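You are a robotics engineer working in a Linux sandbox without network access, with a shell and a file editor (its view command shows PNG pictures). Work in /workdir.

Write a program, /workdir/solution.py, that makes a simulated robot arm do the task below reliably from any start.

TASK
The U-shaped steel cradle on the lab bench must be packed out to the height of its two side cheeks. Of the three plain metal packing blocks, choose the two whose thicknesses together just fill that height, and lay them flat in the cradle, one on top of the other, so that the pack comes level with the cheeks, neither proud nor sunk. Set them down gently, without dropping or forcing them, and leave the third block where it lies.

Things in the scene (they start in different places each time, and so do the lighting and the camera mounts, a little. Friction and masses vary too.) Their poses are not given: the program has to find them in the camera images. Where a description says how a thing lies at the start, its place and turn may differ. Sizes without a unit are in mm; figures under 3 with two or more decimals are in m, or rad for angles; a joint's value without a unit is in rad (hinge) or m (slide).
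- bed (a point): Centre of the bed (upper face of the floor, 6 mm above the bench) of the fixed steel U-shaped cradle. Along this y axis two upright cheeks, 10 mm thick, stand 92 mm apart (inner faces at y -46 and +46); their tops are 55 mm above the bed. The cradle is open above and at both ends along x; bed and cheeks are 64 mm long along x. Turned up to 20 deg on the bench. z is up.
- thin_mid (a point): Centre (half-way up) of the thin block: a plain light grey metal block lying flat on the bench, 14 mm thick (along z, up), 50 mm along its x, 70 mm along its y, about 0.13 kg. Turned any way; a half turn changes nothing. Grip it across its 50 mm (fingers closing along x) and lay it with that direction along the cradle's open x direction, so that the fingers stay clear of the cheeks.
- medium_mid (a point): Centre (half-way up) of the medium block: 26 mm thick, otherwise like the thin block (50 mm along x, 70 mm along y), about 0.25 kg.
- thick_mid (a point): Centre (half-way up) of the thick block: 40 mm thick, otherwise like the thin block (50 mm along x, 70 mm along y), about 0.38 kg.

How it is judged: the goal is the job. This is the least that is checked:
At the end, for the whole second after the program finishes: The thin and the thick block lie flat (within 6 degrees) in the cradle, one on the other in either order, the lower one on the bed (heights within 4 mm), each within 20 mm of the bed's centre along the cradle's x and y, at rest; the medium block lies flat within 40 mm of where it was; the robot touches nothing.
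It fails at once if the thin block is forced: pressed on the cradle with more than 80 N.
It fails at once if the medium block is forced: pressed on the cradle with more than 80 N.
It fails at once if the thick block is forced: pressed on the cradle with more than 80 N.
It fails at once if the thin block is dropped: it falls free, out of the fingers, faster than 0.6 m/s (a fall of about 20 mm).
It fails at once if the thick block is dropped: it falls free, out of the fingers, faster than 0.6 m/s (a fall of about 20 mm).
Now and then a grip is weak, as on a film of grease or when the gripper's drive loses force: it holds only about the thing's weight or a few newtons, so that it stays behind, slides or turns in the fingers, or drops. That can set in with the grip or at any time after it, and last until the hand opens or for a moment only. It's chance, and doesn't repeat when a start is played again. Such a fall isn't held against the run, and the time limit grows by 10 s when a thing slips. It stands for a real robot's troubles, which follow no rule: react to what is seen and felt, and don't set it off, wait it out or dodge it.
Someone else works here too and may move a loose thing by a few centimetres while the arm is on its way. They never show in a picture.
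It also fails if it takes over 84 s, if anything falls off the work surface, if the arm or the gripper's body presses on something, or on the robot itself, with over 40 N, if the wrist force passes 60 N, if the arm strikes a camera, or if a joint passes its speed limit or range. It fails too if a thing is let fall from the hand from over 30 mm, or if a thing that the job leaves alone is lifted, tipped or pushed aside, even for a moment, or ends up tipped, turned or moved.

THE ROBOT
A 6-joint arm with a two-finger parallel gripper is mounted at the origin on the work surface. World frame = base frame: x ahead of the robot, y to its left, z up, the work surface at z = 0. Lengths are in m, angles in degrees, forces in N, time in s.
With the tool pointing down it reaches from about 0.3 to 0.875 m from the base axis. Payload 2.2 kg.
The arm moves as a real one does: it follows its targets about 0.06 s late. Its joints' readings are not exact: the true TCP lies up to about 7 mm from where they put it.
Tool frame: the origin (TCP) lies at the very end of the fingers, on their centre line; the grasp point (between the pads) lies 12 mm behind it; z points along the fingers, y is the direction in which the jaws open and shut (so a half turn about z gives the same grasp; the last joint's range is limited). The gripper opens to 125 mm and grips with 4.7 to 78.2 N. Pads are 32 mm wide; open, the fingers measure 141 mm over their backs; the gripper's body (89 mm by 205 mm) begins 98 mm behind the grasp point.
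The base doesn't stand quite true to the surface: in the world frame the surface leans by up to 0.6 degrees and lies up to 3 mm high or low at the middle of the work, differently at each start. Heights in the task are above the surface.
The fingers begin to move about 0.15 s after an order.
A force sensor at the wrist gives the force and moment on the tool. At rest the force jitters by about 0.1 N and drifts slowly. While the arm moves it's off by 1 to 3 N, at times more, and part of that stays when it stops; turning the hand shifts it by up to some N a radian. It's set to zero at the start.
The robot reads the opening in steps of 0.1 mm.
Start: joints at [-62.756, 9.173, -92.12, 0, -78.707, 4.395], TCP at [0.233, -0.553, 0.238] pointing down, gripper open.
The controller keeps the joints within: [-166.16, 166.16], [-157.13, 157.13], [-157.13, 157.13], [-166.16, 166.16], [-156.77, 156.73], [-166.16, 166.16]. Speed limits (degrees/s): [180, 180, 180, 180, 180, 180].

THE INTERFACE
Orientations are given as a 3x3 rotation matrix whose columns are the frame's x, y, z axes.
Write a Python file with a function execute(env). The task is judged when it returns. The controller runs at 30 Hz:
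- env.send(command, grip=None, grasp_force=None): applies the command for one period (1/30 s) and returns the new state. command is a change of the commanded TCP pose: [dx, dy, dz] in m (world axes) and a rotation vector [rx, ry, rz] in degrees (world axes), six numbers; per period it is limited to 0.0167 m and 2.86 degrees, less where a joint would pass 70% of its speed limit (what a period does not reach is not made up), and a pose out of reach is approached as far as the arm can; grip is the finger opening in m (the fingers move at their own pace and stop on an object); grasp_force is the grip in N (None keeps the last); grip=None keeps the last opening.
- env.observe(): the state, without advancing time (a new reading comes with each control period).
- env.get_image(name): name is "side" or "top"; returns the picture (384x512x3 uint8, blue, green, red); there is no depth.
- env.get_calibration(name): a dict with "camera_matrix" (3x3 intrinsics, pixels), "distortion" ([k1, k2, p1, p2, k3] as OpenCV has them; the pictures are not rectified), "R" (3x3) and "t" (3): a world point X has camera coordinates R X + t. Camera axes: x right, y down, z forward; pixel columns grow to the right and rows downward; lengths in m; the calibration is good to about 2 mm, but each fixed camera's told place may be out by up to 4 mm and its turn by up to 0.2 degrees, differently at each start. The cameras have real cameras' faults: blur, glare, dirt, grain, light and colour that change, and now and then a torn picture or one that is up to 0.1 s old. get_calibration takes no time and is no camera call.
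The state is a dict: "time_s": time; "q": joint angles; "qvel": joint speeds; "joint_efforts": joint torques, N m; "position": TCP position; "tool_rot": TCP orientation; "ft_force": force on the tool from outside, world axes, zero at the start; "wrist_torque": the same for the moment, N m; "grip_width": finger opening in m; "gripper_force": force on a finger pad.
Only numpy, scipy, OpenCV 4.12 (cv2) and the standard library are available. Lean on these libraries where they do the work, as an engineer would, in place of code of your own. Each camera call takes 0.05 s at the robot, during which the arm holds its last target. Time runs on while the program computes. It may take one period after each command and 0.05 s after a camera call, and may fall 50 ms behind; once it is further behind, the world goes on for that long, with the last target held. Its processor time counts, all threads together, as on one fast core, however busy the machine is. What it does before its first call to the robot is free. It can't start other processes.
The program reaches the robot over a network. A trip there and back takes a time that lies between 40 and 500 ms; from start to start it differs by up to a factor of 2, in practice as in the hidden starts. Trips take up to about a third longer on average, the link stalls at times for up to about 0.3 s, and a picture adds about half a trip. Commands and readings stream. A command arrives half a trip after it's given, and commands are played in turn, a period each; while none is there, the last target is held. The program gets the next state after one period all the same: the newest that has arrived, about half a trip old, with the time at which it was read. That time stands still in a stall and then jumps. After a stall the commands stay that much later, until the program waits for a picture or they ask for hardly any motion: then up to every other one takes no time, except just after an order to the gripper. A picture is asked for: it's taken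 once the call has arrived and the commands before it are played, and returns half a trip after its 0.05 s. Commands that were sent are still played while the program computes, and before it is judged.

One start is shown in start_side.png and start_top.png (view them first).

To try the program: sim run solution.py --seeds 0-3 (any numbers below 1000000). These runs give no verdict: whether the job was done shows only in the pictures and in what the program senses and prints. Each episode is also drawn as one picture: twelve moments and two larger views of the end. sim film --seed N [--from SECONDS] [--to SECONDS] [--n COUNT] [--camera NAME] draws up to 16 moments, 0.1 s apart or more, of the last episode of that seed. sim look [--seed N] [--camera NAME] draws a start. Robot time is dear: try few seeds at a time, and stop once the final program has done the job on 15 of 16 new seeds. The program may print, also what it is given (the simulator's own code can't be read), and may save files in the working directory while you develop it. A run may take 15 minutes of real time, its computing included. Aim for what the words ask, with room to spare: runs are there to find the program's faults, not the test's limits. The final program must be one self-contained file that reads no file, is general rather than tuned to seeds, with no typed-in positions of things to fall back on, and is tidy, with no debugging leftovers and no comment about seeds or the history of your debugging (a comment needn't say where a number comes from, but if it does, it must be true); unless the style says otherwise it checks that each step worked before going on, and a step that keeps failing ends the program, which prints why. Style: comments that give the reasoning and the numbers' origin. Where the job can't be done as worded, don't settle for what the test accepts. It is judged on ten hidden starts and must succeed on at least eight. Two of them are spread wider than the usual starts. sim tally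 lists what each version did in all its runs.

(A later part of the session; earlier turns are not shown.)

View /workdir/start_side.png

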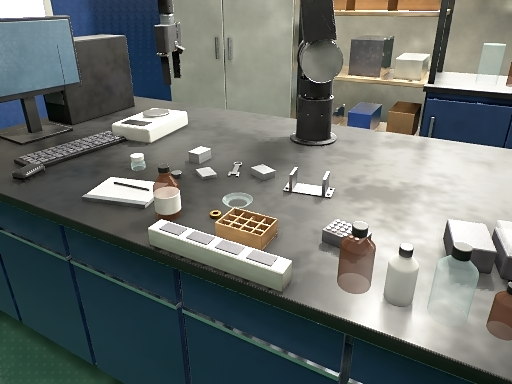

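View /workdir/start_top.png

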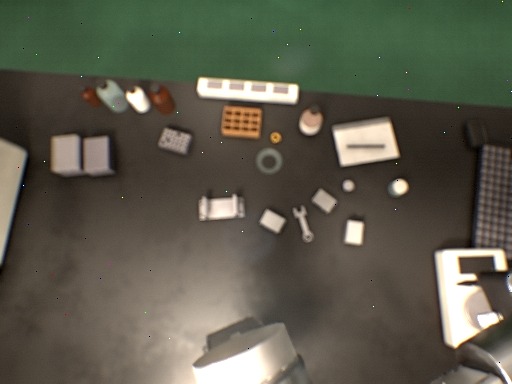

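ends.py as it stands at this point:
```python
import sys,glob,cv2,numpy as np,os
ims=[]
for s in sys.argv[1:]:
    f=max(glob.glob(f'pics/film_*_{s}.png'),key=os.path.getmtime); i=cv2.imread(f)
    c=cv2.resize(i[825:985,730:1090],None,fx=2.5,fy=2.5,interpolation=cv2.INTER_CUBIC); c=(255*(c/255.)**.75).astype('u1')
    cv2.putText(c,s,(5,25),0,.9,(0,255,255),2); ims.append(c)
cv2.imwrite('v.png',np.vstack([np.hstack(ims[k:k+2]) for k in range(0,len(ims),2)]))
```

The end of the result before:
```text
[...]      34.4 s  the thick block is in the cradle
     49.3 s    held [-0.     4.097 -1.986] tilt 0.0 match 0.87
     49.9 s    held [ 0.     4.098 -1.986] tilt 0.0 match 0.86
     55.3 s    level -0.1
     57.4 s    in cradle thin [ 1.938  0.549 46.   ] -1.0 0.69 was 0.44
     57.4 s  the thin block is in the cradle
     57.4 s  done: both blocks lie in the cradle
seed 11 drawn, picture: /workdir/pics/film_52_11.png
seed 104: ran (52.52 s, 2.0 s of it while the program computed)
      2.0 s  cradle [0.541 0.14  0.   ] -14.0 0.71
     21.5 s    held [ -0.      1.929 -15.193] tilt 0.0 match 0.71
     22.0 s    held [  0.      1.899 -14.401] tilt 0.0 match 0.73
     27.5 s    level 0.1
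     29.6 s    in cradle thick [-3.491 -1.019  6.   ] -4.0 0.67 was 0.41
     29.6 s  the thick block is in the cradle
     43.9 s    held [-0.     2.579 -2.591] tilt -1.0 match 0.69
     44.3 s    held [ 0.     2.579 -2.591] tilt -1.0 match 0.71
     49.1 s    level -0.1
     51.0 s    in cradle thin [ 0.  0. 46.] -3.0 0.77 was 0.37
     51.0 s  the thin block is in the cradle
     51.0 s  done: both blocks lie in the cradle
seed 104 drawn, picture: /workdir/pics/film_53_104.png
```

```bash
cd /workdir; awk 'length>120' solution.py; md5sum solution.py; for r in 200-203 204-207; do sim run solution.py --seeds $r | grep -v -e drawn -e printed -e 'block is in the'; done; python3 ends.py 200 201 202 203 204 205 206 207
```

View /workdir/v.png

```text
7a863ce3b3ec3cd809991be7bc7551e8  solution.py
seed 200: ran (60.96 s, 1.91 s of it while the program computed)
  peaks (forces smoothed over 0.04 s; joint_speed as a share of its limit): {'wrist_N': 14.62, 'joint_speed': 0.39}
     59.5 s  done: both blocks lie in the cradle
seed 201: ran (49.67 s, 1.77 s of it while the program computed)
  peaks (forces smoothed over 0.04 s; joint_speed as a share of its limit): {'wrist_N': 15.9, 'joint_speed': 0.34}
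     48.3 s  done: both blocks lie in the cradle
seed 202: ran (67.82 s, 2.03 s of it while the program computed)
  peaks (forces smoothed over 0.04 s; joint_speed as a share of its limit): {'wrist_N': 14.7, 'joint_speed': 0.37}
     43.6 s  packing the thin block: the block slipped out of the fingers
     66.4 s  done: both blocks lie in the cradle
seed 203: ran (47.73 s, 2.05 s of it while the program computed)
  peaks (forces smoothed over 0.04 s; joint_speed as a share of its limit): {'wrist_N': 12.27, 'joint_speed': 0.43}; upsets: ['thin was moved 23 mm at 4.4 s']
     46.4 s  done: both blocks lie in the cradle
4 run
seed 204: ran (53.81 s, 1.93 s of it while the program computed)
  peaks (forces smoothed over 0.04 s; joint_speed as a share of its limit): {'wrist_N': 13.96, 'joint_speed': 0.61}
     52.4 s  done: both blocks lie in the cradle
seed 205: ran (75.15 s, 2.6 s of it while the program computed)
  peaks (forces smoothed over 0.04 s; joint_speed as a share of its limit): {'wrist_N': 16.58, 'joint_speed': 0.4}; upsets: ['thin was moved 21 mm at 4.3 s']
     38.3 s  packing the thin block: the hand came down on something
     46.8 s  packing the thin block: the hand came down on something
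     55.4 s  packing the thin block: the hand came down on something
     64.4 s  packing the thin block: the hand came down on something
     72.9 s  packing the thin block: the hand came down on something
     73.7 s  giving up: packing the thin block failed 5 times
seed 206: ran (49.03 s, 1.84 s of it while the program computed)
  peaks (forces smoothed over 0.04 s; joint_speed as a share of its limit): {'wrist_N': 13.34, 'joint_speed': 0.35}; upsets: ['thin was moved 22 mm at 13.0 s']
     47.6 s  done: both blocks lie in the cradle
seed 207: ran (66.67 s, 2.82 s of it while the program computed)
  peaks (forces smoothed over 0.04 s; joint_speed as a share of its limit): {'wrist_N': 15.86, 'joint_speed': 0.42}; upsets: ['thin was moved 16 mm at 5.5 s']
     65.2 s  done: both blocks lie in the cradle
4 run
```

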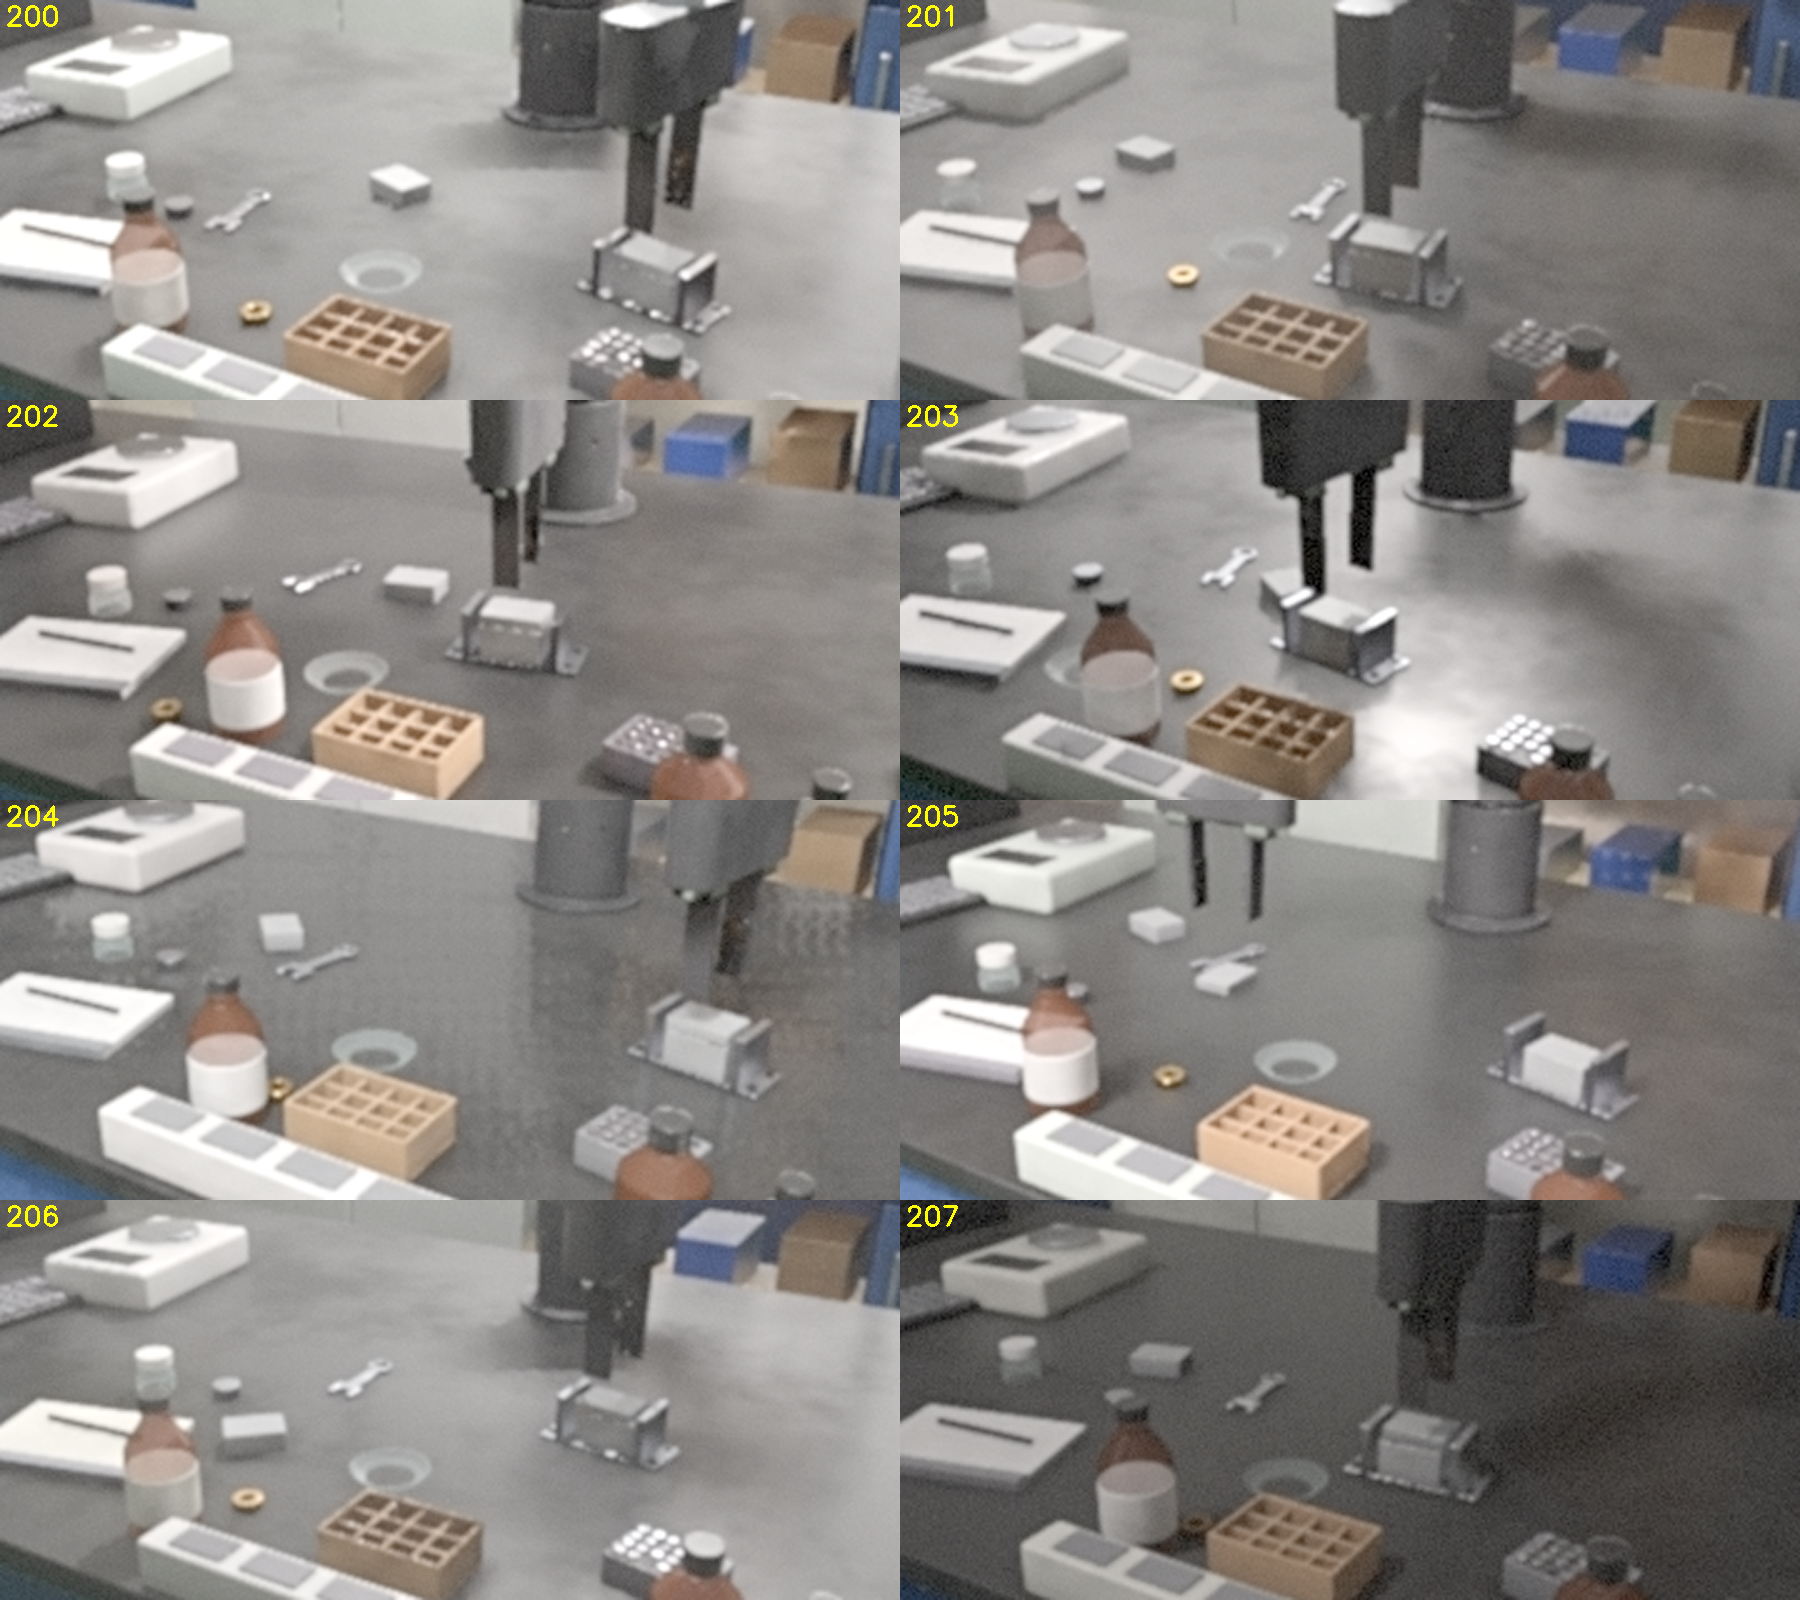

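```bash
cd /workdir && cat work.py
```

```bash
cd /workdir && sim run dev.py --seeds 205 2>&1 | tail -60; cat lg.py; cat replay.py
```

```text
"""Pack the cradle level with its cheeks: the thick block on the bed, the thin one on top.

Cameras and joint readings can together be out by more than the 11 mm that a block has
to spare on each side between the cheeks. So nothing is placed on absolute positions:
heights are felt, and hand, block and cradle are compared within one camera, the side one,
where its calibration error cancels. The top camera only says where things roughly are.

Lengths are in m and angles in rad. A block's frame has its origin in the middle of its
underside. The hand's frame is upright like a block's: x along the jaws' travel, z up.
"""
import itertools
from dataclasses import dataclass, replace

import cv2
import numpy as np
from scipy.ndimage import gaussian_filter1d
from scipy.optimize import least_squares
from scipy.spatial.transform import Rotation

cv2.setNumThreads(1)  # All threads' time is charged, so more of them gain nothing.

# Sizes from the task.
BLOCK_X, BLOCK_Y = 0.050, 0.070
THICKNESS = {"thin": 0.014, "medium": 0.026, "thick": 0.040}
BED_Z, CHEEK_HEIGHT = 0.006, 0.055
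CHEEK_TOP = BED_Z + CHEEK_HEIGHT
CRADLE_X, CHEEK_IN, CHEEK_OUT = 0.064, 0.046, 0.056
PAD_WIDTH, FINGER_BACK = 0.032, 0.008  # The back is (141 - 125) / 2 mm behind the pad.
MAX_OPENING = 0.125
BODY_LENGTH, BODY_WIDTH, BODY_ABOVE_TIPS = 0.205, 0.089, 0.098 + 0.012
PERIOD = 1 / 30

# Sizes measured in the side camera's pictures.
FLANGE_OUT = 0.076
FINGER_TIP, FINGER_LENGTH = 0.005, 0.100
BOTTLE_Z, BOTTLE_RADIUS = (0.0, 0.086, 0.128, 0.151), (0.036, 0.036, 0.015, 0.015)
LABEL_Z = (0.022, 0.072)
TIP_UNSEEN = 0.001  # The fingers look this much shorter than they feel.

CLEAR_Z = CHEEK_TOP + 0.028  # A carried block clears the cheeks even if it has sagged in the grip.
LOOK_Z = 0.095  # Fingertips this high leave a block beneath them in the side camera's view.
GRIP_FORCE = 22.0  # Six times the thick block's weight, yet a jammed block slides in the pads.
ATTEMPTS = 5
IN_VIEW = 0.55  # The least edge match of a thing that is really there; see SideView.matches.
SURE = 0.1  # The least lead of a block's name over any other reading; 0.2 to 0.9 are usual.

# The arm gives about 1 mm per 9 N (measured on the bench) and runs on for one link delay
# after a touch. Slow moves are therefore set by the run-on that each can afford.
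RUN_ON_PASSING, RUN_ON_FEELING, RUN_ON_LAYING = 0.0035, 0.0020, 0.0012

UP = np.array([0.0, 0.0, 1.0])
HAND_TO_TOOL = np.array([[0.0, 1, 0], [1, 0, 0], [0, 0, -1]])  # Its own inverse.


class Setback(Exception):
    """A step went wrong in a way that another try may cure."""


# ---------------------------------------------------------------- shapes
# A shape is an array of convex solids, each given by the eight corners of a (tapered) box.

CORNERS = np.array(list(itertools.product((0, 1), repeat=3)))
FACES = np.array([[0, 1, 3, 2], [4, 6, 7, 5], [0, 4, 5, 1],
                  [2, 3, 7, 6], [0, 2, 6, 4], [1, 5, 7, 3]])  # Anticlockwise; the top is last.
EDGES = np.array([(a, b) for a, b in itertools.combinations(range(8), 2) if a ^ b in (1, 2, 4)])


def box(low, high):
    return np.where(CORNERS, high, low).astype(float)


def block_shape(name):
    return np.array([box((-BLOCK_X / 2, -BLOCK_Y / 2, 0), (BLOCK_X / 2, BLOCK_Y / 2, THICKNESS[name]))])


def cradle_shape():
    x = CRADLE_X / 2
    return np.array([box((-x, -FLANGE_OUT, 0), (x, FLANGE_OUT, BED_Z)),
                     box((-x, -CHEEK_OUT, BED_Z), (x, -CHEEK_IN, CHEEK_TOP)),
                     box((-x, CHEEK_IN, BED_Z), (x, CHEEK_OUT, CHEEK_TOP))])


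def finger_shape(opening):
    finger = box((opening / 2, -PAD_WIDTH / 2, TIP_UNSEEN),
                 (opening / 2 + FINGER_BACK, PAD_WIDTH / 2, FINGER_LENGTH))
    finger[[4, 6], 0] = opening / 2 + FINGER_TIP
    return np.array([finger, finger * [-1, -1, 1]])


def orient(yaw, tilt=0.0):
    """A turn about the vertical, then a tilt about the turned x axis."""
    return Rotation.from_euler("ZX", [yaw, tilt]).as_matrix()


def half_turn_wrap(angle):
    return (angle + np.pi / 2) % np.pi - np.pi / 2


def face_planes(solid):
    quads = solid[FACES]
    normals = np.cross(quads[:, 2] - quads[:, 0], quads[:, 3] - quads[:, 1])
    normals /= np.linalg.norm(normals, axis=1, keepdims=True)
    return normals, np.sum(normals * quads.mean(1), axis=1)


def hidden(points, eye, solids):
    """Which points have one of the solids between them and the eye."""
    result = np.zeros(len(points), bool)
    for solid in solids:
        normals, offsets = face_planes(solid)
        rate = (eye - points) @ normals.T
        # The solid is shrunk by 0.2 mm so that it doesn't hide its own front edges.
        crossing = (offsets - 2e-4 - points @ normals.T) / np.where(abs(rate) < 1e-9, 1e-9, rate)
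        result |= np.where(rate < 0, crossing, 0).max(1) < np.where(rate >= 0, crossing, 1).min(1)
    return result


@dataclass
class Thing:
    """A shape where the cameras see it; `match` tells how well the side picture agrees."""
    shape: np.ndarray
    position: np.ndarray
    yaw: float
    tilt: float = 0.0
    match: float = 0.0

    @property
    def axes(self):
        return orient(self.yaw, self.tilt)

    @property
    def solids(self):
        return self.shape @ self.axes.T + self.position

    @property
    def edges(self):
        return self.solids[:, EDGES].reshape(-1, 2, 3)

    def local(self, points):
        return (points - self.position) @ self.axes


class Bottle(Thing):
    """The reagent bottle, the one thing near the blocks that is tall enough to meet the gripper's body."""

    @classmethod
    def facing(cls, camera, position):
        sight = camera.centre - position
        return cls(np.empty((0, 8, 3)), position, np.arctan2(sight[1], sight[0]))

    @property
    def edges(self):
        """Being round, it shows its two flanks, the front of its foot and the rims of its label."""
        lines = [[(0, sign * r, z) for r, z in zip(BOTTLE_RADIUS, BOTTLE_Z)] for sign in (-1, 1)]
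        for z, span in ((0.0, 90), (LABEL_Z[0], 90), (LABEL_Z[1], 180)):
            lines.append([(BOTTLE_RADIUS[0] * np.cos(a), BOTTLE_RADIUS[0] * np.sin(a), z)
                          for a in np.radians(np.arange(-span, span + 1, 30))])
        return np.array([pair for line in lines for pair in zip(line, line[1:])]) @ self.axes.T + self.position


# ---------------------------------------------------------------- vision

class Camera:
    def __init__(self, calibration):
        self.matrix = np.array(calibration["camera_matrix"], float)
        self.distortion = np.array(calibration["distortion"], float)
        rotation, self.t = np.array(calibration["R"], float), np.array(calibration["t"], float)
        self.rvec = cv2.Rodrigues(rotation)[0]
        self.centre = -rotation.T @ self.t

    def project(self, points):
        flat = cv2.projectPoints(points.reshape(-1, 3).copy(), self.rvec, self.t, self.matrix, self.distortion)[0]
        return flat.reshape(points.shape[:-1] + (2,))

    def jacobian(self, point):
        """Pixels per metre along the world's axes, 2 x 3."""
        return (self.project(point + 1e-3 * np.eye(3)) - self.project(point)).T / 1e-3

    def facing(self, solid):
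        """The faces of a solid that are turned to the camera, in the order of FACES."""
        normals, offsets = face_planes(solid)
        return FACES[normals @ self.centre - offsets > 0.01]


def coverage(quads, pixels, blur, bloom=0.0):
    """How much of each pixel each quadrilateral covers in a blurred picture."""
    along = np.roll(quads, -1, axis=-2) - quads
    inward = along[..., ::-1] * [1, -1] / np.linalg.norm(along, axis=-1, keepdims=True)
    depth = inward.astype(pixels.dtype) @ pixels
    depth -= (np.sum(inward * quads, -1) - bloom)[..., None]
    soft = np.tanh(depth / blur)
    return (soft[..., 0, :] + soft[..., 2, :]) * (soft[..., 1, :] + soft[..., 3, :]) / 4


def unexplained(layers, grey):
    """What is left of a picture when each layer is given the shade that suits it best."""
    normal = layers @ layers.swapaxes(-1, -2) + 0.05 * np.eye(layers.shape[-2])
    shades = np.linalg.solve(normal, layers @ grey[..., None]).astype(layers.dtype)
    return grey - (shades.swapaxes(-1, -2) @ layers)[..., 0, :]


class TopView:
    """A picture from above. It is blurred, but metal always shows brighter than the bench."""
    STEP = 0.004  # About one pixel on the bench.

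    def __init__(self, camera, picture):
        self.camera = camera
        self.image = cv2.cvtColor(cv2.medianBlur(picture, 3), cv2.COLOR_BGR2GRAY)  # It has hot pixels.
        # The bench ahead of the robot within its reach, seen at the blocks' mean height.
        self.grid = np.stack(np.meshgrid(np.arange(0.22, 0.86, self.STEP), np.arange(-0.6, 0.6, self.STEP),
                                         [0.027], indexing="ij"), -1)[:, :, 0]
        self.plan = cv2.remap(self.image, camera.project(self.grid).astype(np.float32), None,
                              cv2.INTER_LINEAR, borderMode=cv2.BORDER_REPLICATE)

    def rectangles(self, size, yaws, count):
        """Where a bright rectangle with a dark rim fits best: a list of (position, yaw, correlation)."""
        rim = 0.014
        r = int(np.hypot(size[0] / 2 + rim, size[1] / 2 + rim) / self.STEP)
        plan = cv2.copyMakeBorder(self.plan - self.plan.mean(), r, r, r, r, cv2.BORDER_REPLICATE)
        x, y = np.mgrid[-r:r + 1, -r:r + 1] * self.STEP
        scores = []
        for yaw in yaws:
            c, s = np.cos(yaw), np.sin(yaw)
            outside = np.maximum(abs(c * x + s * y) - size[0] / 2, abs(c * y - s * x) - size[1] / 2)
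            mask = (outside < rim).astype(np.float32)
            mask /= mask.sum()
            template = np.tanh(-outside / 0.005).astype(np.float32)
            template -= np.sum(template * mask)
            mean, square, product = (cv2.matchTemplate(a, b, cv2.TM_CCORR) for a, b in
                                     ((plan, mask), (plan * plan, mask), (plan, template * mask)))
            variance = np.maximum(square - mean * mean, 0) + 4  # The floor keeps bare bench from scoring.
            scores.append(product / np.sqrt(variance * np.sum(template ** 2 * mask)))
        best, which = np.max(scores, axis=0), np.argmax(scores, axis=0)
        found = []
        for _ in range(count):
            i, j = np.unravel_index(best.argmax(), best.shape)
            found.append((self.grid[i, j] * [1, 1, 0], yaws[which[i, j]], best[i, j]))
            cv2.circle(best, (int(j), int(i)), int(0.04 / self.STEP), -1, -1)
        return found

    def blinded(self, position):
        """Whether there is glare: white nearly all around, unlike at the corner of a white thing."""
        near = np.all(abs(self.grid[..., :2] - position[:2]) < 0.045, axis=2)
        return near.any() and np.percentile(self.plan[near], 20) > 190

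    def fit(self, block):
        """Refine a block's place and turn by drawing its blurred faces over a shaded bench.

        Returns the block and the share of the picture's contrast that is left unexplained.
        """
        mask = np.zeros(self.image.shape, np.uint8)
        outline = np.round(self.camera.project(block.solids[0])).astype(np.int32)
        cv2.fillConvexPoly(mask, cv2.convexHull(outline), 1)
        v, u = np.nonzero(cv2.dilate(mask, np.ones((9, 9), np.uint8)))
        if len(u) < 100:
            return block, 1.0
        pixels, grey = np.stack([u, v]).astype(float), self.image[v, u].astype(float)
        x, y = (u - u.mean()) / 10, (v - v.mean()) / 10
        bench = np.stack([np.ones(len(u)), x, y, x * x, x * y, y * y])  # Curved, as near a glare.
        faces = self.camera.facing(block.solids[0])
        is_top = np.all(faces == FACES[-1], axis=1, keepdims=True)

        def moved(p):
            return replace(block, position=block.position + [p[0] * 1e-3, p[1] * 1e-3, 0],
                           yaw=block.yaw + np.radians(p[2]))

        def residual(p):  # p: shift in mm, turn in degrees, blur and bloom in pixels.
            quads = self.camera.project(moved(p).solids[0])[faces]
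            cover = coverage(quads, pixels, p[3], p[4] * is_top)
            return unexplained(np.vstack([bench * (1 - cover.sum(0)), cover]), grey)

        result = least_squares(residual, [0, 0, 0, 1.8, 0.3], x_scale=[3, 3, 5, 1, 1], ftol=1e-3, max_nfev=12,
                               bounds=([-20, -20, -20, 0.8, -0.3], [20, 20, 20, 3.5, 1.6]))
        return moved(result.x), np.linalg.norm(result.fun) / (np.linalg.norm(unexplained(bench[:3], grey)) + 1e-6)


def shift_grid(reach, step):
    ticks = np.arange(-reach, reach + step / 2, step)
    return np.stack(np.meshgrid(ticks, ticks), -1).reshape(-1, 2)


class SideView:
    """A picture from the side. It is sharp, but a face may be lighter or darker than the bench."""

    def __init__(self, camera, picture):
        self.camera, self.picture = camera, picture
        self.image = cv2.cvtColor(picture, cv2.COLOR_BGR2GRAY)
        smooth = cv2.GaussianBlur(self.image, (0, 0), 0.7)
        gradient = np.dstack([cv2.Scharr(smooth, cv2.CV_32F, 1, 0), cv2.Scharr(smooth, cv2.CV_32F, 0, 1)]) / 32
        size = np.linalg.norm(gradient, axis=2)
        # Any clean edge is scaled to about 1, so that one glaring edge can't outvote the rest.
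        scale = (size + cv2.GaussianBlur(size, (0, 0), 1.5)) / 2 + 1 + 1.5 * np.median(size)
        self.gradient = (gradient / scale[..., None]).astype(np.float32)

    def matches(self, thing, shifts, others=()):
        """Mean contrast across the thing's visible edges, for each shift in pixels.

        Measured: 0.6 to 1 for a thing in plain view, up to about 0.5 on clutter.
        """
        ends = thing.edges
        along = np.diff(self.camera.project(ends), axis=1)[:, 0]
        lengths = np.linalg.norm(along, axis=1)
        counts = np.where(lengths > 2.5, np.round(lengths), 0).astype(int)
        edge = np.repeat(np.arange(len(ends)), counts)
        share = np.concatenate([(np.arange(n) + 0.5) / n for n in counts if n])
        points = ends[edge, 0] + share[:, None] * (ends[edge, 1] - ends[edge, 0])
        seen = ~hidden(points, self.camera.centre, [s for each in (thing, *others) for s in each.solids])
        if seen.sum() < 20:
            return np.zeros(len(shifts))
        edge = edge[seen]
        normals = (along[edge, ::-1] * [1, -1] / lengths[edge, None]).astype(np.float32)
        where = (shifts[:, None] + self.camera.project(points[seen])).astype(np.float32)
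        across = np.einsum("spk,pk->sp", cv2.remap(self.gradient, where, None, cv2.INTER_LINEAR), normals)
        return abs(across @ (edge[:, None] == np.unique(edge)).astype(np.float32)).sum(1) / len(edge)

    def fit(self, guess, reach, spread, others=(), held=False, without=None):
        """Search `reach` pixels and `spread` degrees about a guess, coarsely and then finely.

        One picture gives two coordinates. A lying thing is free to slide and turn on its
        support; a held one can only slide and tilt in the plane of the pads. Edges that are
< truncated lines 321-788 >
...htings = []
        for spread in (15, 15, 70, 70):  # Degrees of tilt to search.
            view = self.side_view()
            hand = self.arm.hand(self.cradle_offset)
            guess = Thing(block_shape(name), hand.position - UP * self.grip_height, hand.yaw)
            held = find_held(view, self.empty_seat_view, guess, hand, self.fixtures(), spread)
            self.say(f"  held {hand.local(held.position) * 1e3} tilt {np.degrees(held.tilt):.1f} match {held.match:.2f}")  # DEV
            # A faint match will do if it finds the block just where it was gripped.
            as_meant = np.linalg.norm(held.position - guess.position) < 0.008 and abs(held.tilt) < np.radians(6)
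            if held.match > IN_VIEW - (0.15 if as_meant else 0):
                for other in sightings:
                    if np.linalg.norm(held.position - other.position) < 0.003:
                        return hand, replace(held, position=(held.position + other.position) / 2,
                                             tilt=(held.tilt + other.tilt) / 2), True
                sightings.append(held)
        return hand, guess, False

    def seat(self):
        """The centre of the face on which the next block is to lie."""
        return self.cradle.position + UP * (BED_Z + sum(THICKNESS[name] for name in self.packed))

    def fixtures(self):
        return [self.cradle] + [self.blocks[name] for name in self.packed]

    def yaw_to_camera(self):
        """Over the cradle: the hand's yaw at which the jaws point at the side camera."""
        sight = self.side_camera.centre - self.cradle.position
        return self.cradle_yaw + half_turn_wrap(np.arctan2(sight[1], sight[0]) - self.cradle_yaw)

    def in_cradle(self, block):
        return block.position[2] > BED_Z / 2

    def well_seated(self, block):
        """Whether a block is in the cradle, over the bed and square; the cheeks confine its y."""
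        return (self.in_cradle(block) and abs(self.cradle.local(block.position)[0]) < 0.012
                and abs(half_turn_wrap(block.yaw - self.cradle.yaw)) < np.radians(15))

    # Handling.

    def gauge_cradle(self):
        """See the fingers over the cradle and touch its bed: that ties the arm to the picture."""
        arm, cradle = self.arm, self.cradle
        self.cradle_yaw = arm.yaw_for(cradle.position, cradle.yaw, cradle.yaw)
        # A finger's back can be as grey as the bench, but its pad is darker. So the hand is
        # opened wide and turned 35 degrees from the camera, which shows the far pad.
        arm.order_grip(MAX_OPENING)
        arm.move(cradle.position + UP * (LOOK_Z + 0.02), self.yaw_to_camera() - np.radians(35), 0.0)
        arm.settle()
        arm.anchor()
        shift = self.side_view(3).finger_shift(arm.hand(), self.backdrop)
        if shift is None:
            raise Setback("the fingers can't be made out")
        point = arm.state["position"]
        # Sight alone gives the bed's height to about 3 mm, so the hand creeps from 12 mm above it.
        offset = reading_offset(self.side_camera, point, shift, 0.0, 0.005, 0.004)
        arm.order_grip(0.02)  # Narrow, so that both tips land on the bed.
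        arm.move(cradle.position + offset + UP * (BED_Z + 0.012), self.cradle_yaw, speed=0.1)
        arm.wait(arm.lag)
        bed = arm.touch(BED_Z + offset[2], 0.012, RUN_ON_FEELING)
        # With the height felt, the picture tells the depth. The bench's lean can put that out by centimetres.
        self.cradle_offset = reading_offset(self.side_camera, point, shift, bed - BED_Z, 0.012, 0.0005)
        if np.linalg.norm(self.cradle_offset) > 0.03:
            raise Setback("what was felt doesn't agree with what was seen")
        self.say(f"  offset {offset * 1e3} -> {self.cradle_offset * 1e3}")  # DEV
        self.withdraw()

    def pack(self, name):
        """One try at getting a block onto its seat, from wherever the last try left it."""
        if not self.arm.holding:
            if not self.fresh:
                self.find_block(name)
            self.fresh = False
            if self.well_seated(self.blocks[name]):
                return self.note_packed(name)
            self.pick(name)
        felt_to_seat = self.lay(name)
        block = self.find_in_cradle(name, 0.1, 0 if felt_to_seat else 30)  # If so, it kept the hand's turn.
        if not (self.well_seated(block) if block else felt_to_seat):
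            raise Setback("the block doesn't lie as it should")
        if not block:
            self.say(f"the {name} block was felt to seat, but the camera can't confirm it")
        self.blocks[name] = block or Thing(block_shape(name), self.seat(), self.cradle.yaw)
        self.note_packed(name)

    def note_packed(self, name):
        self.packed.append(name)
        self.empty_seat_view, self.carried = self.seat_view, False
        self.say(f"the {name} block is in the cradle")

    def plan_gaps(self, name):
        """The gaps between pad and block on its -x and +x side, and whether the body is then clear."""
        block, room = self.blocks[name], np.ones(2)
        for thing in [self.cradle] + [thing for other, thing in self.blocks.items() if other != name]:
            ends = block.local(thing.edges)
            points = np.linspace(ends[:, 0], ends[:, 1], 30).reshape(-1, 3)
            x = points[(abs(points[:, 1]) < PAD_WIDTH / 2 + 0.006) & (points[:, 2] > 0.003), 0]
            room = np.minimum(room, [np.min(out, initial=1.0, where=out > 0) for out in (-x, x)])
        room -= BLOCK_X / 2 + FINGER_BACK
        # 14 mm cover the aiming error. Beside a neighbour, the finger goes midway in the room there is.
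        gaps = np.clip(room / 2, 0.005, 0.014)

        # If the bottle stands under one end of the gripper's body, the hand keeps away from it
        # by opening lopsidedly; closing then draws the block over to the hand's middle.
        radius = np.interp(BODY_ABOVE_TIPS, BOTTLE_Z, BOTTLE_RADIUS) + 0.010  # With the aiming error.
        for near, sign in enumerate((-1, 1)):
            bottle = find_bottle(self.backdrop, block.position * [1, 1, 0] + block.axes[:, 0] * sign * 0.11)
            if bottle is None:
                continue
            x, y, _ = block.local(bottle.position) * sign
            beside = max(abs(y) - BODY_WIDTH / 2, 0)
            overlap = BODY_LENGTH / 2 + np.sqrt(max(radius ** 2 - beside ** 2, 0)) - x
            if x > 0 and beside < radius and overlap > (gaps[1 - near] - gaps[near]) / 2:
                gaps[near] = min(gaps[near], 0.010)
                wanted = max(gaps[near] + 2 * overlap, gaps[1 - near])
                gaps[1 - near] = min(wanted, MAX_OPENING - BLOCK_X - gaps[near], max(room[1 - near] - 0.007, 0.005))
                return gaps, gaps[1 - near] == wanted
        return gaps, True

    def aim_at(self, block):
        """Hovering over a block on the bench: what to add to its position to get the arm's reading."""
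        view = self.side_view(2)
        shift = view.finger_shift(self.arm.hand(), self.backdrop)
        seen = self.backdrop.fit(block, 2, 0)
        match = view.matches(seen, shift_grid(0.5, 0.5)).max()
        self.say(f"  hover {seen.match:.2f} {match:.2f} {(seen.position - block.position) * 1e3} {np.degrees(seen.yaw - block.yaw):.1f}")  # DEV
        # Someone may have moved the block. If a new survey has found it in the same place
        # already, it is only the hand's shadow that spoils the match.
        rechecked = self.doubted is not None and np.linalg.norm(self.doubted - block.position) < 0.004
        if match < 0.78 * seen.match and not rechecked:
            self.doubted = block.position
            raise Setback("the block is no longer where it was")
        if shift is not None and seen.match > IN_VIEW + 0.1:  # Count the fingers' shift from the block's.
            shift = shift - self.side_camera.project(seen.position) + self.side_camera.project(block.position)
        # The bench here is within a few millimetres of its height at the cradle.
        return reading_offset(self.side_camera, self.arm.state["position"], shift,
                              self.cradle_offset[2], 0.004, 0.0025)

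    def pick(self, name):
        """Grip a block across its 50 mm and lift it clear."""
        arm, block = self.arm, self.blocks[name]
        from_cradle = self.in_cradle(block)
        gaps, body_clear = self.plan_gaps(name)
        self.say(f"  gaps {gaps * 1e3} {body_clear}")  # DEV
        base = block.position + block.axes[:, 0] * (gaps[1] - gaps[0]) / 2
        arm.order_grip(BLOCK_X + sum(gaps))
        yaw = arm.yaw_for(base, block.yaw, self.cradle_yaw)
        arm.move([*base[:2], LOOK_Z], yaw, 0.0)
        arm.settle()
        arm.anchor()
        base = base + (self.cradle_offset if from_cradle else self.aim_at(block))

        # At 14 mm the pads cover the thick block's centre of mass and the tips clear flat
        # clutter. The thin block needs all the depth there is, so the bench is felt for first.
        thin = THICKNESS[name] < 0.02
        self.grip_height = 0.003 if thin else 0.014
        # The hand creeps wherever a finger could land on the block, or the body on the bottle.
        top = base[2] + THICKNESS[name]
        bottle_level = base[2] + BOTTLE_Z[-1] - BODY_ABOVE_TIPS
        arm.move([*base[:2], (top if body_clear else max(top, bottle_level)) + 0.006], speed=0.15)
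        if thin and not from_cradle:
            arm.wait(arm.lag)
            bench = arm.touch(base[2], arm.position[2] - base[2], RUN_ON_FEELING)
            self.say(f"  bench {(bench - base[2]) * 1e3:.1f}")  # DEV
            caught, base[2] = bench > base[2] + 0.008, bench
        elif body_clear:
            caught = arm.catches_above(top - 0.005)
        else:
            caught = arm.catches_above(base[2] + self.grip_height, RUN_ON_FEELING)
        if caught:
            raise Setback("the hand came down on something")
        arm.move_z(base[2] + self.grip_height, speed=0.04, guarded=not thin)
        if not from_cradle:
            self.pick_spot = base, yaw

        width = arm.grip(0.0)
        if abs(width - BLOCK_X) > 0.003:
            arm.grip(BLOCK_X + sum(gaps))
            raise Setback(f"the fingers closed to {width * 1e3:.0f} mm")
        arm.holding = True  # From here on every step checks that the opening stays the block's.
        arm.move_z(base[2] - block.position[2] + CLEAR_Z + self.grip_height)
        arm.wait(arm.lag)  # Let a block that stays behind show before setting off.

    def plan_set_down(self, hand, held, seat, yaw):
        """The hand's position and tilt at which the held block comes to rest flat on a seat."""
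        if abs(held.tilt) < np.radians(6):  # Within what the picture can tell.
            held = replace(held, tilt=0.0)
        tilt = np.clip(-held.tilt, -np.radians(30), np.radians(30))  # The gripper's body stays clear.
        to_goal = orient(hand.yaw) @ orient(yaw, tilt).T
        corners, tips = ((points.reshape(-1, 3) - hand.position) @ to_goal
                         for points in (held.solids, hand.solids[:, ::2]))
        return seat - [*corners.mean(0)[:2], min(corners[:, 2].min(), tips[:, 2].min())], tilt

    def release(self):
        self.arm.grip(BLOCK_X + 0.02)
        self.withdraw()

    def put_back(self, name, hand, held):
        """Return a block that sits badly in the fingers to where it was picked up."""
        arm, (spot, yaw) = self.arm, self.pick_spot
        goal, tilt = self.plan_set_down(hand, held, spot, yaw)
        arm.move_z(arm.position[2] + 0.02)
        arm.move([*goal[:2], arm.position[2]], yaw, tilt, speed=0.3)
        arm.settle()
        arm.anchor()
        arm.touch(goal[2], 0.008, RUN_ON_FEELING)
        self.release()
        self.blocks[name], self.carried = Thing(block_shape(name), spot * [1, 1, 0], yaw), False

    def lay(self, name):
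        """Carry the held block to the cradle and set it down. Returns whether it was felt to seat."""
        arm, across = self.arm, self.cradle.axes[:, 1]
        over = self.cradle.position + self.cradle_offset + UP * (CLEAR_Z + self.grip_height)
        self.carried = True
        arm.move(over, self.yaw_to_camera(), 0.0, speed=0.35)  # Both of the block's ends then show.
        arm.settle()
        arm.anchor()
        hand, held, seen = self.find_in_hand(name)
        # An off-centre or tilted block is allowed for, as long as the fingers still clear the cheeks.
        if abs(hand.local(held.solids[0].mean(0))[1]) + 0.05 * abs(held.tilt) > 0.020:
            self.put_back(name, hand, held)
            raise Setback("the block sat badly in the fingers and was put back")

        seat = self.seat()
        # Aimed dead centre, blocks were measured to land 1 to 3 mm towards the side camera.
        towards = (self.side_camera.centre - seat) * [1, 1, 0]
        aim = seat + self.cradle_offset + across * self.nudge - 0.0015 * towards / np.linalg.norm(towards)
        goal, tilt = self.plan_set_down(hand, held, aim, self.cradle_yaw)
        cheeks = goal[2] + CHEEK_TOP - seat[2]
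        margin = 0.005 if seen else 0.018  # Unseen, the block may hang low: creep from higher up.
        arm.move([*goal[:2], cheeks + margin], self.cradle_yaw, tilt, speed=0.06)
        if arm.catches_above(cheeks - 0.004):
            self.nudge -= 0.007 * arm.contact_side() * np.sign(across @ orient(arm.yaw)[:, 1])
            raise Setback("the block came down on a cheek")
        level = arm.touch(goal[2], margin, RUN_ON_LAYING)
        self.say(f"  level {(level - goal[2]) * 1e3:.1f}")  # DEV
        # A slight tilt makes one end touch early; only the rest of the error is the picture's.
        expected = np.clip(level, goal[2], goal[2] + BLOCK_Y / 2 * abs(held.tilt))
        felt_to_seat = abs(level - expected) < 0.004
        if felt_to_seat and seen and not tilt:
            self.correct_depth(level, expected)
        self.release()
        return felt_to_seat

    def correct_depth(self, level, expected):
        """Use the height at which the held block seated to centre it, and the next one.

        The picture only put the block on a line of sight. Where along that line it was
        shows now: a block that had to sink further was nearer the camera.
        """
        arm = self.arm
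        sight = self.side_camera.centre - self.seat()
        correction = sight * [1, 1, 0] * (level - expected) / sight[2]
        self.cradle_offset = self.cradle_offset + correction
        if np.linalg.norm(correction) > 0.004:
            arm.move_z(level + 0.002, guarded=False)
            arm.move(arm.position + correction, speed=0.02)
            arm.wait(arm.lag)
            arm.touch(level, 0.002, RUN_ON_LAYING)


def execute(env):
    np.set_printoptions(precision=3, suppress=True)  # DEV
    job = Job(env)
    try:
        job.run()
    except Setback as setback:
        job.say(f"giving up: {setback}")
```

```text
seed 205: ran (74.42 s, 2.58 s of it while the program computed)
  peaks (forces smoothed over 0.04 s; joint_speed as a share of its limit): {'wrist_N': 14.26, 'joint_speed': 0.4}; upsets: ['thin was moved 21 mm at 4.3 s']
  printed:
    key 33769
      2.1 s  {'thin': (array([ 0.461, -0.155,  0.   ]), 91, 0.33), 'medium': (array([ 0.358, -0.376,  0.   ]), 162, 0.42), 'thick': (array([ 0.593, -0.095,  0.   ]), 133, 0.41)} [-1.5  0.5] lag 0.32
      2.1 s  cradle [0.505 0.299 0.   ] -12.0 0.71
       fingers [-1.5  -0.75] 1149 5.4
     11.8 s    offset [-0.383  4.084 -1.301] -> [-4.309  3.06  -3.112]
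       bottle [ 0.816 -0.122  0.   ] 0.63
     12.6 s    gaps [14. 14.] True
       fingers [-1.25 -0.5 ] 244 11.2
     15.4 s    hover 0.88 0.91 [1.909 0.435 0.   ] -1.0
     22.6 s    held [ -0.      0.749 -14.665] tilt 0.0 match 0.99
     23.1 s    held [ -0.      0.749 -14.665] tilt 0.0 match 0.99
     28.4 s    level -0.0
     30.3 s    in cradle thick [-4.139 -0.051  6.   ] -2.0 0.85 was 0.38
     30.3 s  the thick block is in the cradle
     31.5 s  {'thin': (array([ 0.46 , -0.176,  0.   ]), 91, 0.49), 'medium': (array([ 0.358, -0.376,  0.   ]), 162, 0.74)}
     31.5 s    gaps [14. 14.] True
       fingers [-0.75 -0.75] 715 11.8
     34.4 s    hover 0.76 0.70 [2.279 4.902 0.   ] 1.0
     37.9 s    bench 8.1
     37.9 s  packing the thin block: the hand came down on something
     40.8 s  {'thin': (array([ 0.46 , -0.176,  0.   ]), 91, 0.48), 'medium': (array([ 0.358, -0.376,  0.   ]), 162, 0.74)}
     40.8 s    gaps [14. 14.] True
       fingers [-0.75 -0.75] 698 12.2
     43.0 s    hover 0.71 0.69 [1.794 5.649 0.   ] 0.0
     46.2 s    bench 8.1
     46.2 s  packing the thin block: the hand came down on something
     49.2 s  {'thin': (array([ 0.46 , -0.176,  0.   ]), 91, 0.47), 'medium': (array([ 0.358, -0.376,  0.   ]), 162, 0.74)}
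     49.2 s    gaps [14. 14.] True
       fingers [-0.75 -0.75] 702 12.4
     51.8 s    hover 0.70 0.67 [1.794 5.649 0.   ] 0.0
     55.2 s    bench 8.1
     55.2 s  packing the thin block: the hand came down on something
     58.1 s  {'thin': (array([ 0.46 , -0.176,  0.   ]), 91, 0.48), 'medium': (array([ 0.358, -0.376,  0.   ]), 162, 0.74)}
     58.1 s    gaps [14. 14.] True
       fingers [-0.75 -1.  ] 721 11.4
     60.5 s    hover 0.71 0.71 [1.794 5.649 0.   ] 0.0
     63.7 s    bench 8.5
     63.7 s  packing the thin block: the hand came down on something
     66.7 s  {'thin': (array([ 0.46 , -0.176,  0.   ]), 91, 0.48), 'medium': (array([ 0.358, -0.376,  0.   ]), 162, 0.74)}
     66.7 s    gaps [14. 14.] True
       fingers [-0.75 -0.75] 742 11.8
     69.0 s    hover 0.71 0.69 [1.794 5.649 0.   ] 0.0
     72.2 s    bench 8.2
     72.2 s  packing the thin block: the hand came down on something
     72.9 s  giving up: packing the thin block failed 5 times
seed 205 drawn, picture: /workdir/pics/film_62_205.png
1 run
import pickle,sys,numpy as np
np.set_printoptions(precision=2,suppress=True,linewidth=200)
d=pickle.load(open(f'runs/r{sys.argv[1]}.pkl','rb')); a,b=map(float,sys.argv[2:4]); n=int(sys.argv[4]) if len(sys.argv)>4 else 2
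for i,(c,k,s) in enumerate(d['log']):
    if a<=s['time_s']<=b and (i%n==0 or k): print(f"{s['time_s']:.2f}",c[:3]*1e3,s['position']*1e3,s['ft_force'],s['wrist_torque'],f"{s['grip_width']*1e3:.1f} {s['gripper_force']:.1f}",k or '')
import pickle,sys,numpy as np,cv2,importlib
import solution as S
class Env:
    def __init__(s,d): s.d=d; s.i=0; s.p=0; s.st=d['log'][0][2]
def overlay(view,things,centre,z=10,r=(32,26)):
    u,v=view.camera.project(centre); x,y=int(u)-r[0],int(v)-r[1]
    c=cv2.resize(view.image[y:y+2*r[1],x:x+2*r[0]],None,fx=z,fy=z,interpolation=cv2.INTER_NEAREST)
    c=cv2.cvtColor((255*(np.clip(c,0,255)/255)**.7).astype('u1'),cv2.COLOR_GRAY2BGR)
    al=[s for t,_ in things for s in t.solids]
    for (t,sh),col in zip(things,[(0,0,255),(0,255,0),(255,128,0),(0,255,255)]):
        e=t.solids[:,S.EDGES].reshape(-1,2,3); P=np.linspace(e[:,0],e[:,1],25).reshape(-1,3); P=P[~S.hidden(P,view.camera.centre,al)]
        for p in view.camera.project(P)+sh-[x,y]: cv2.circle(c,tuple(int(q) for q in (p+.5)*z),1,col,-1)
    return c
def grey(i,top=False): return i.astype('f4')
def hand(st,off=0):
    a=S.Arm.__new__(S.Arm); a.state=st; return a.hand(off)
def start(key):
    d=pickle.load(open(f'runs/r{key}.pkl','rb')); P=d['pics']
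    tc,sc=S.Camera(d['cal']['top']),S.Camera(d['cal']['side'])
    T=S.TopView(tc,np.median([grey(p[1],1) for p in P[:3]],0).astype('f4')); V=S.SideView(sc,np.median([grey(p[1]) for p in P[3:6]],0).astype('f4'))
    b,m,sh=S.identify_blocks(T,V,list(S.THICKNESS),{}); sc.matrix[:2,2]+=sh; c=S.find_cradle(T,V)
    return d,P,sc,T,V,b,c
if __name__=='__main__':
  rows=[]
  for key,off,ih,ic in((3024,[5.92,10.6,.39],8,9),(62349,[-1.18,-.14,-4.89],11,12)):
    d,P,sc,T,V,b,c=start(key); off=np.array(off)*1e-3
    print([(i,p[0],round(p[2]['time_s'],1)) for i,p in enumerate(P)])
    v=S.SideView(sc,grey(P[6][1])); h=hand(P[6][2]); sh=v.finger_shift(h,V)
    a=overlay(v,[(h,sh),(c,0)],c.position+[0,0,.07],r=(32,42))
    v=S.SideView(sc,grey(P[ih][1])); h=hand(P[ih][2],off)
    held=v.fit(S.Thing(S.block_shape('thick'),h.position-[0,0,.014],h.yaw),8,30,[h,c],held=True)
    b2=overlay(v,[(h,0),(c,0),(held,0)],c.position+[0,0,.07],r=(32,42))
    v=S.SideView(sc,grey(P[ic][1])); bl=v.fit(S.Thing(S.block_shape('thick'),c.position+[0,0,.006],c.yaw),6,20,[c])
    rows.append(np.hstack([a,b2,overlay(v,[(bl,0),(c,0)],c.position+[0,0,.07],r=(32,42))]))
  cv2.imwrite('v.png',np.vstack(rows))
```

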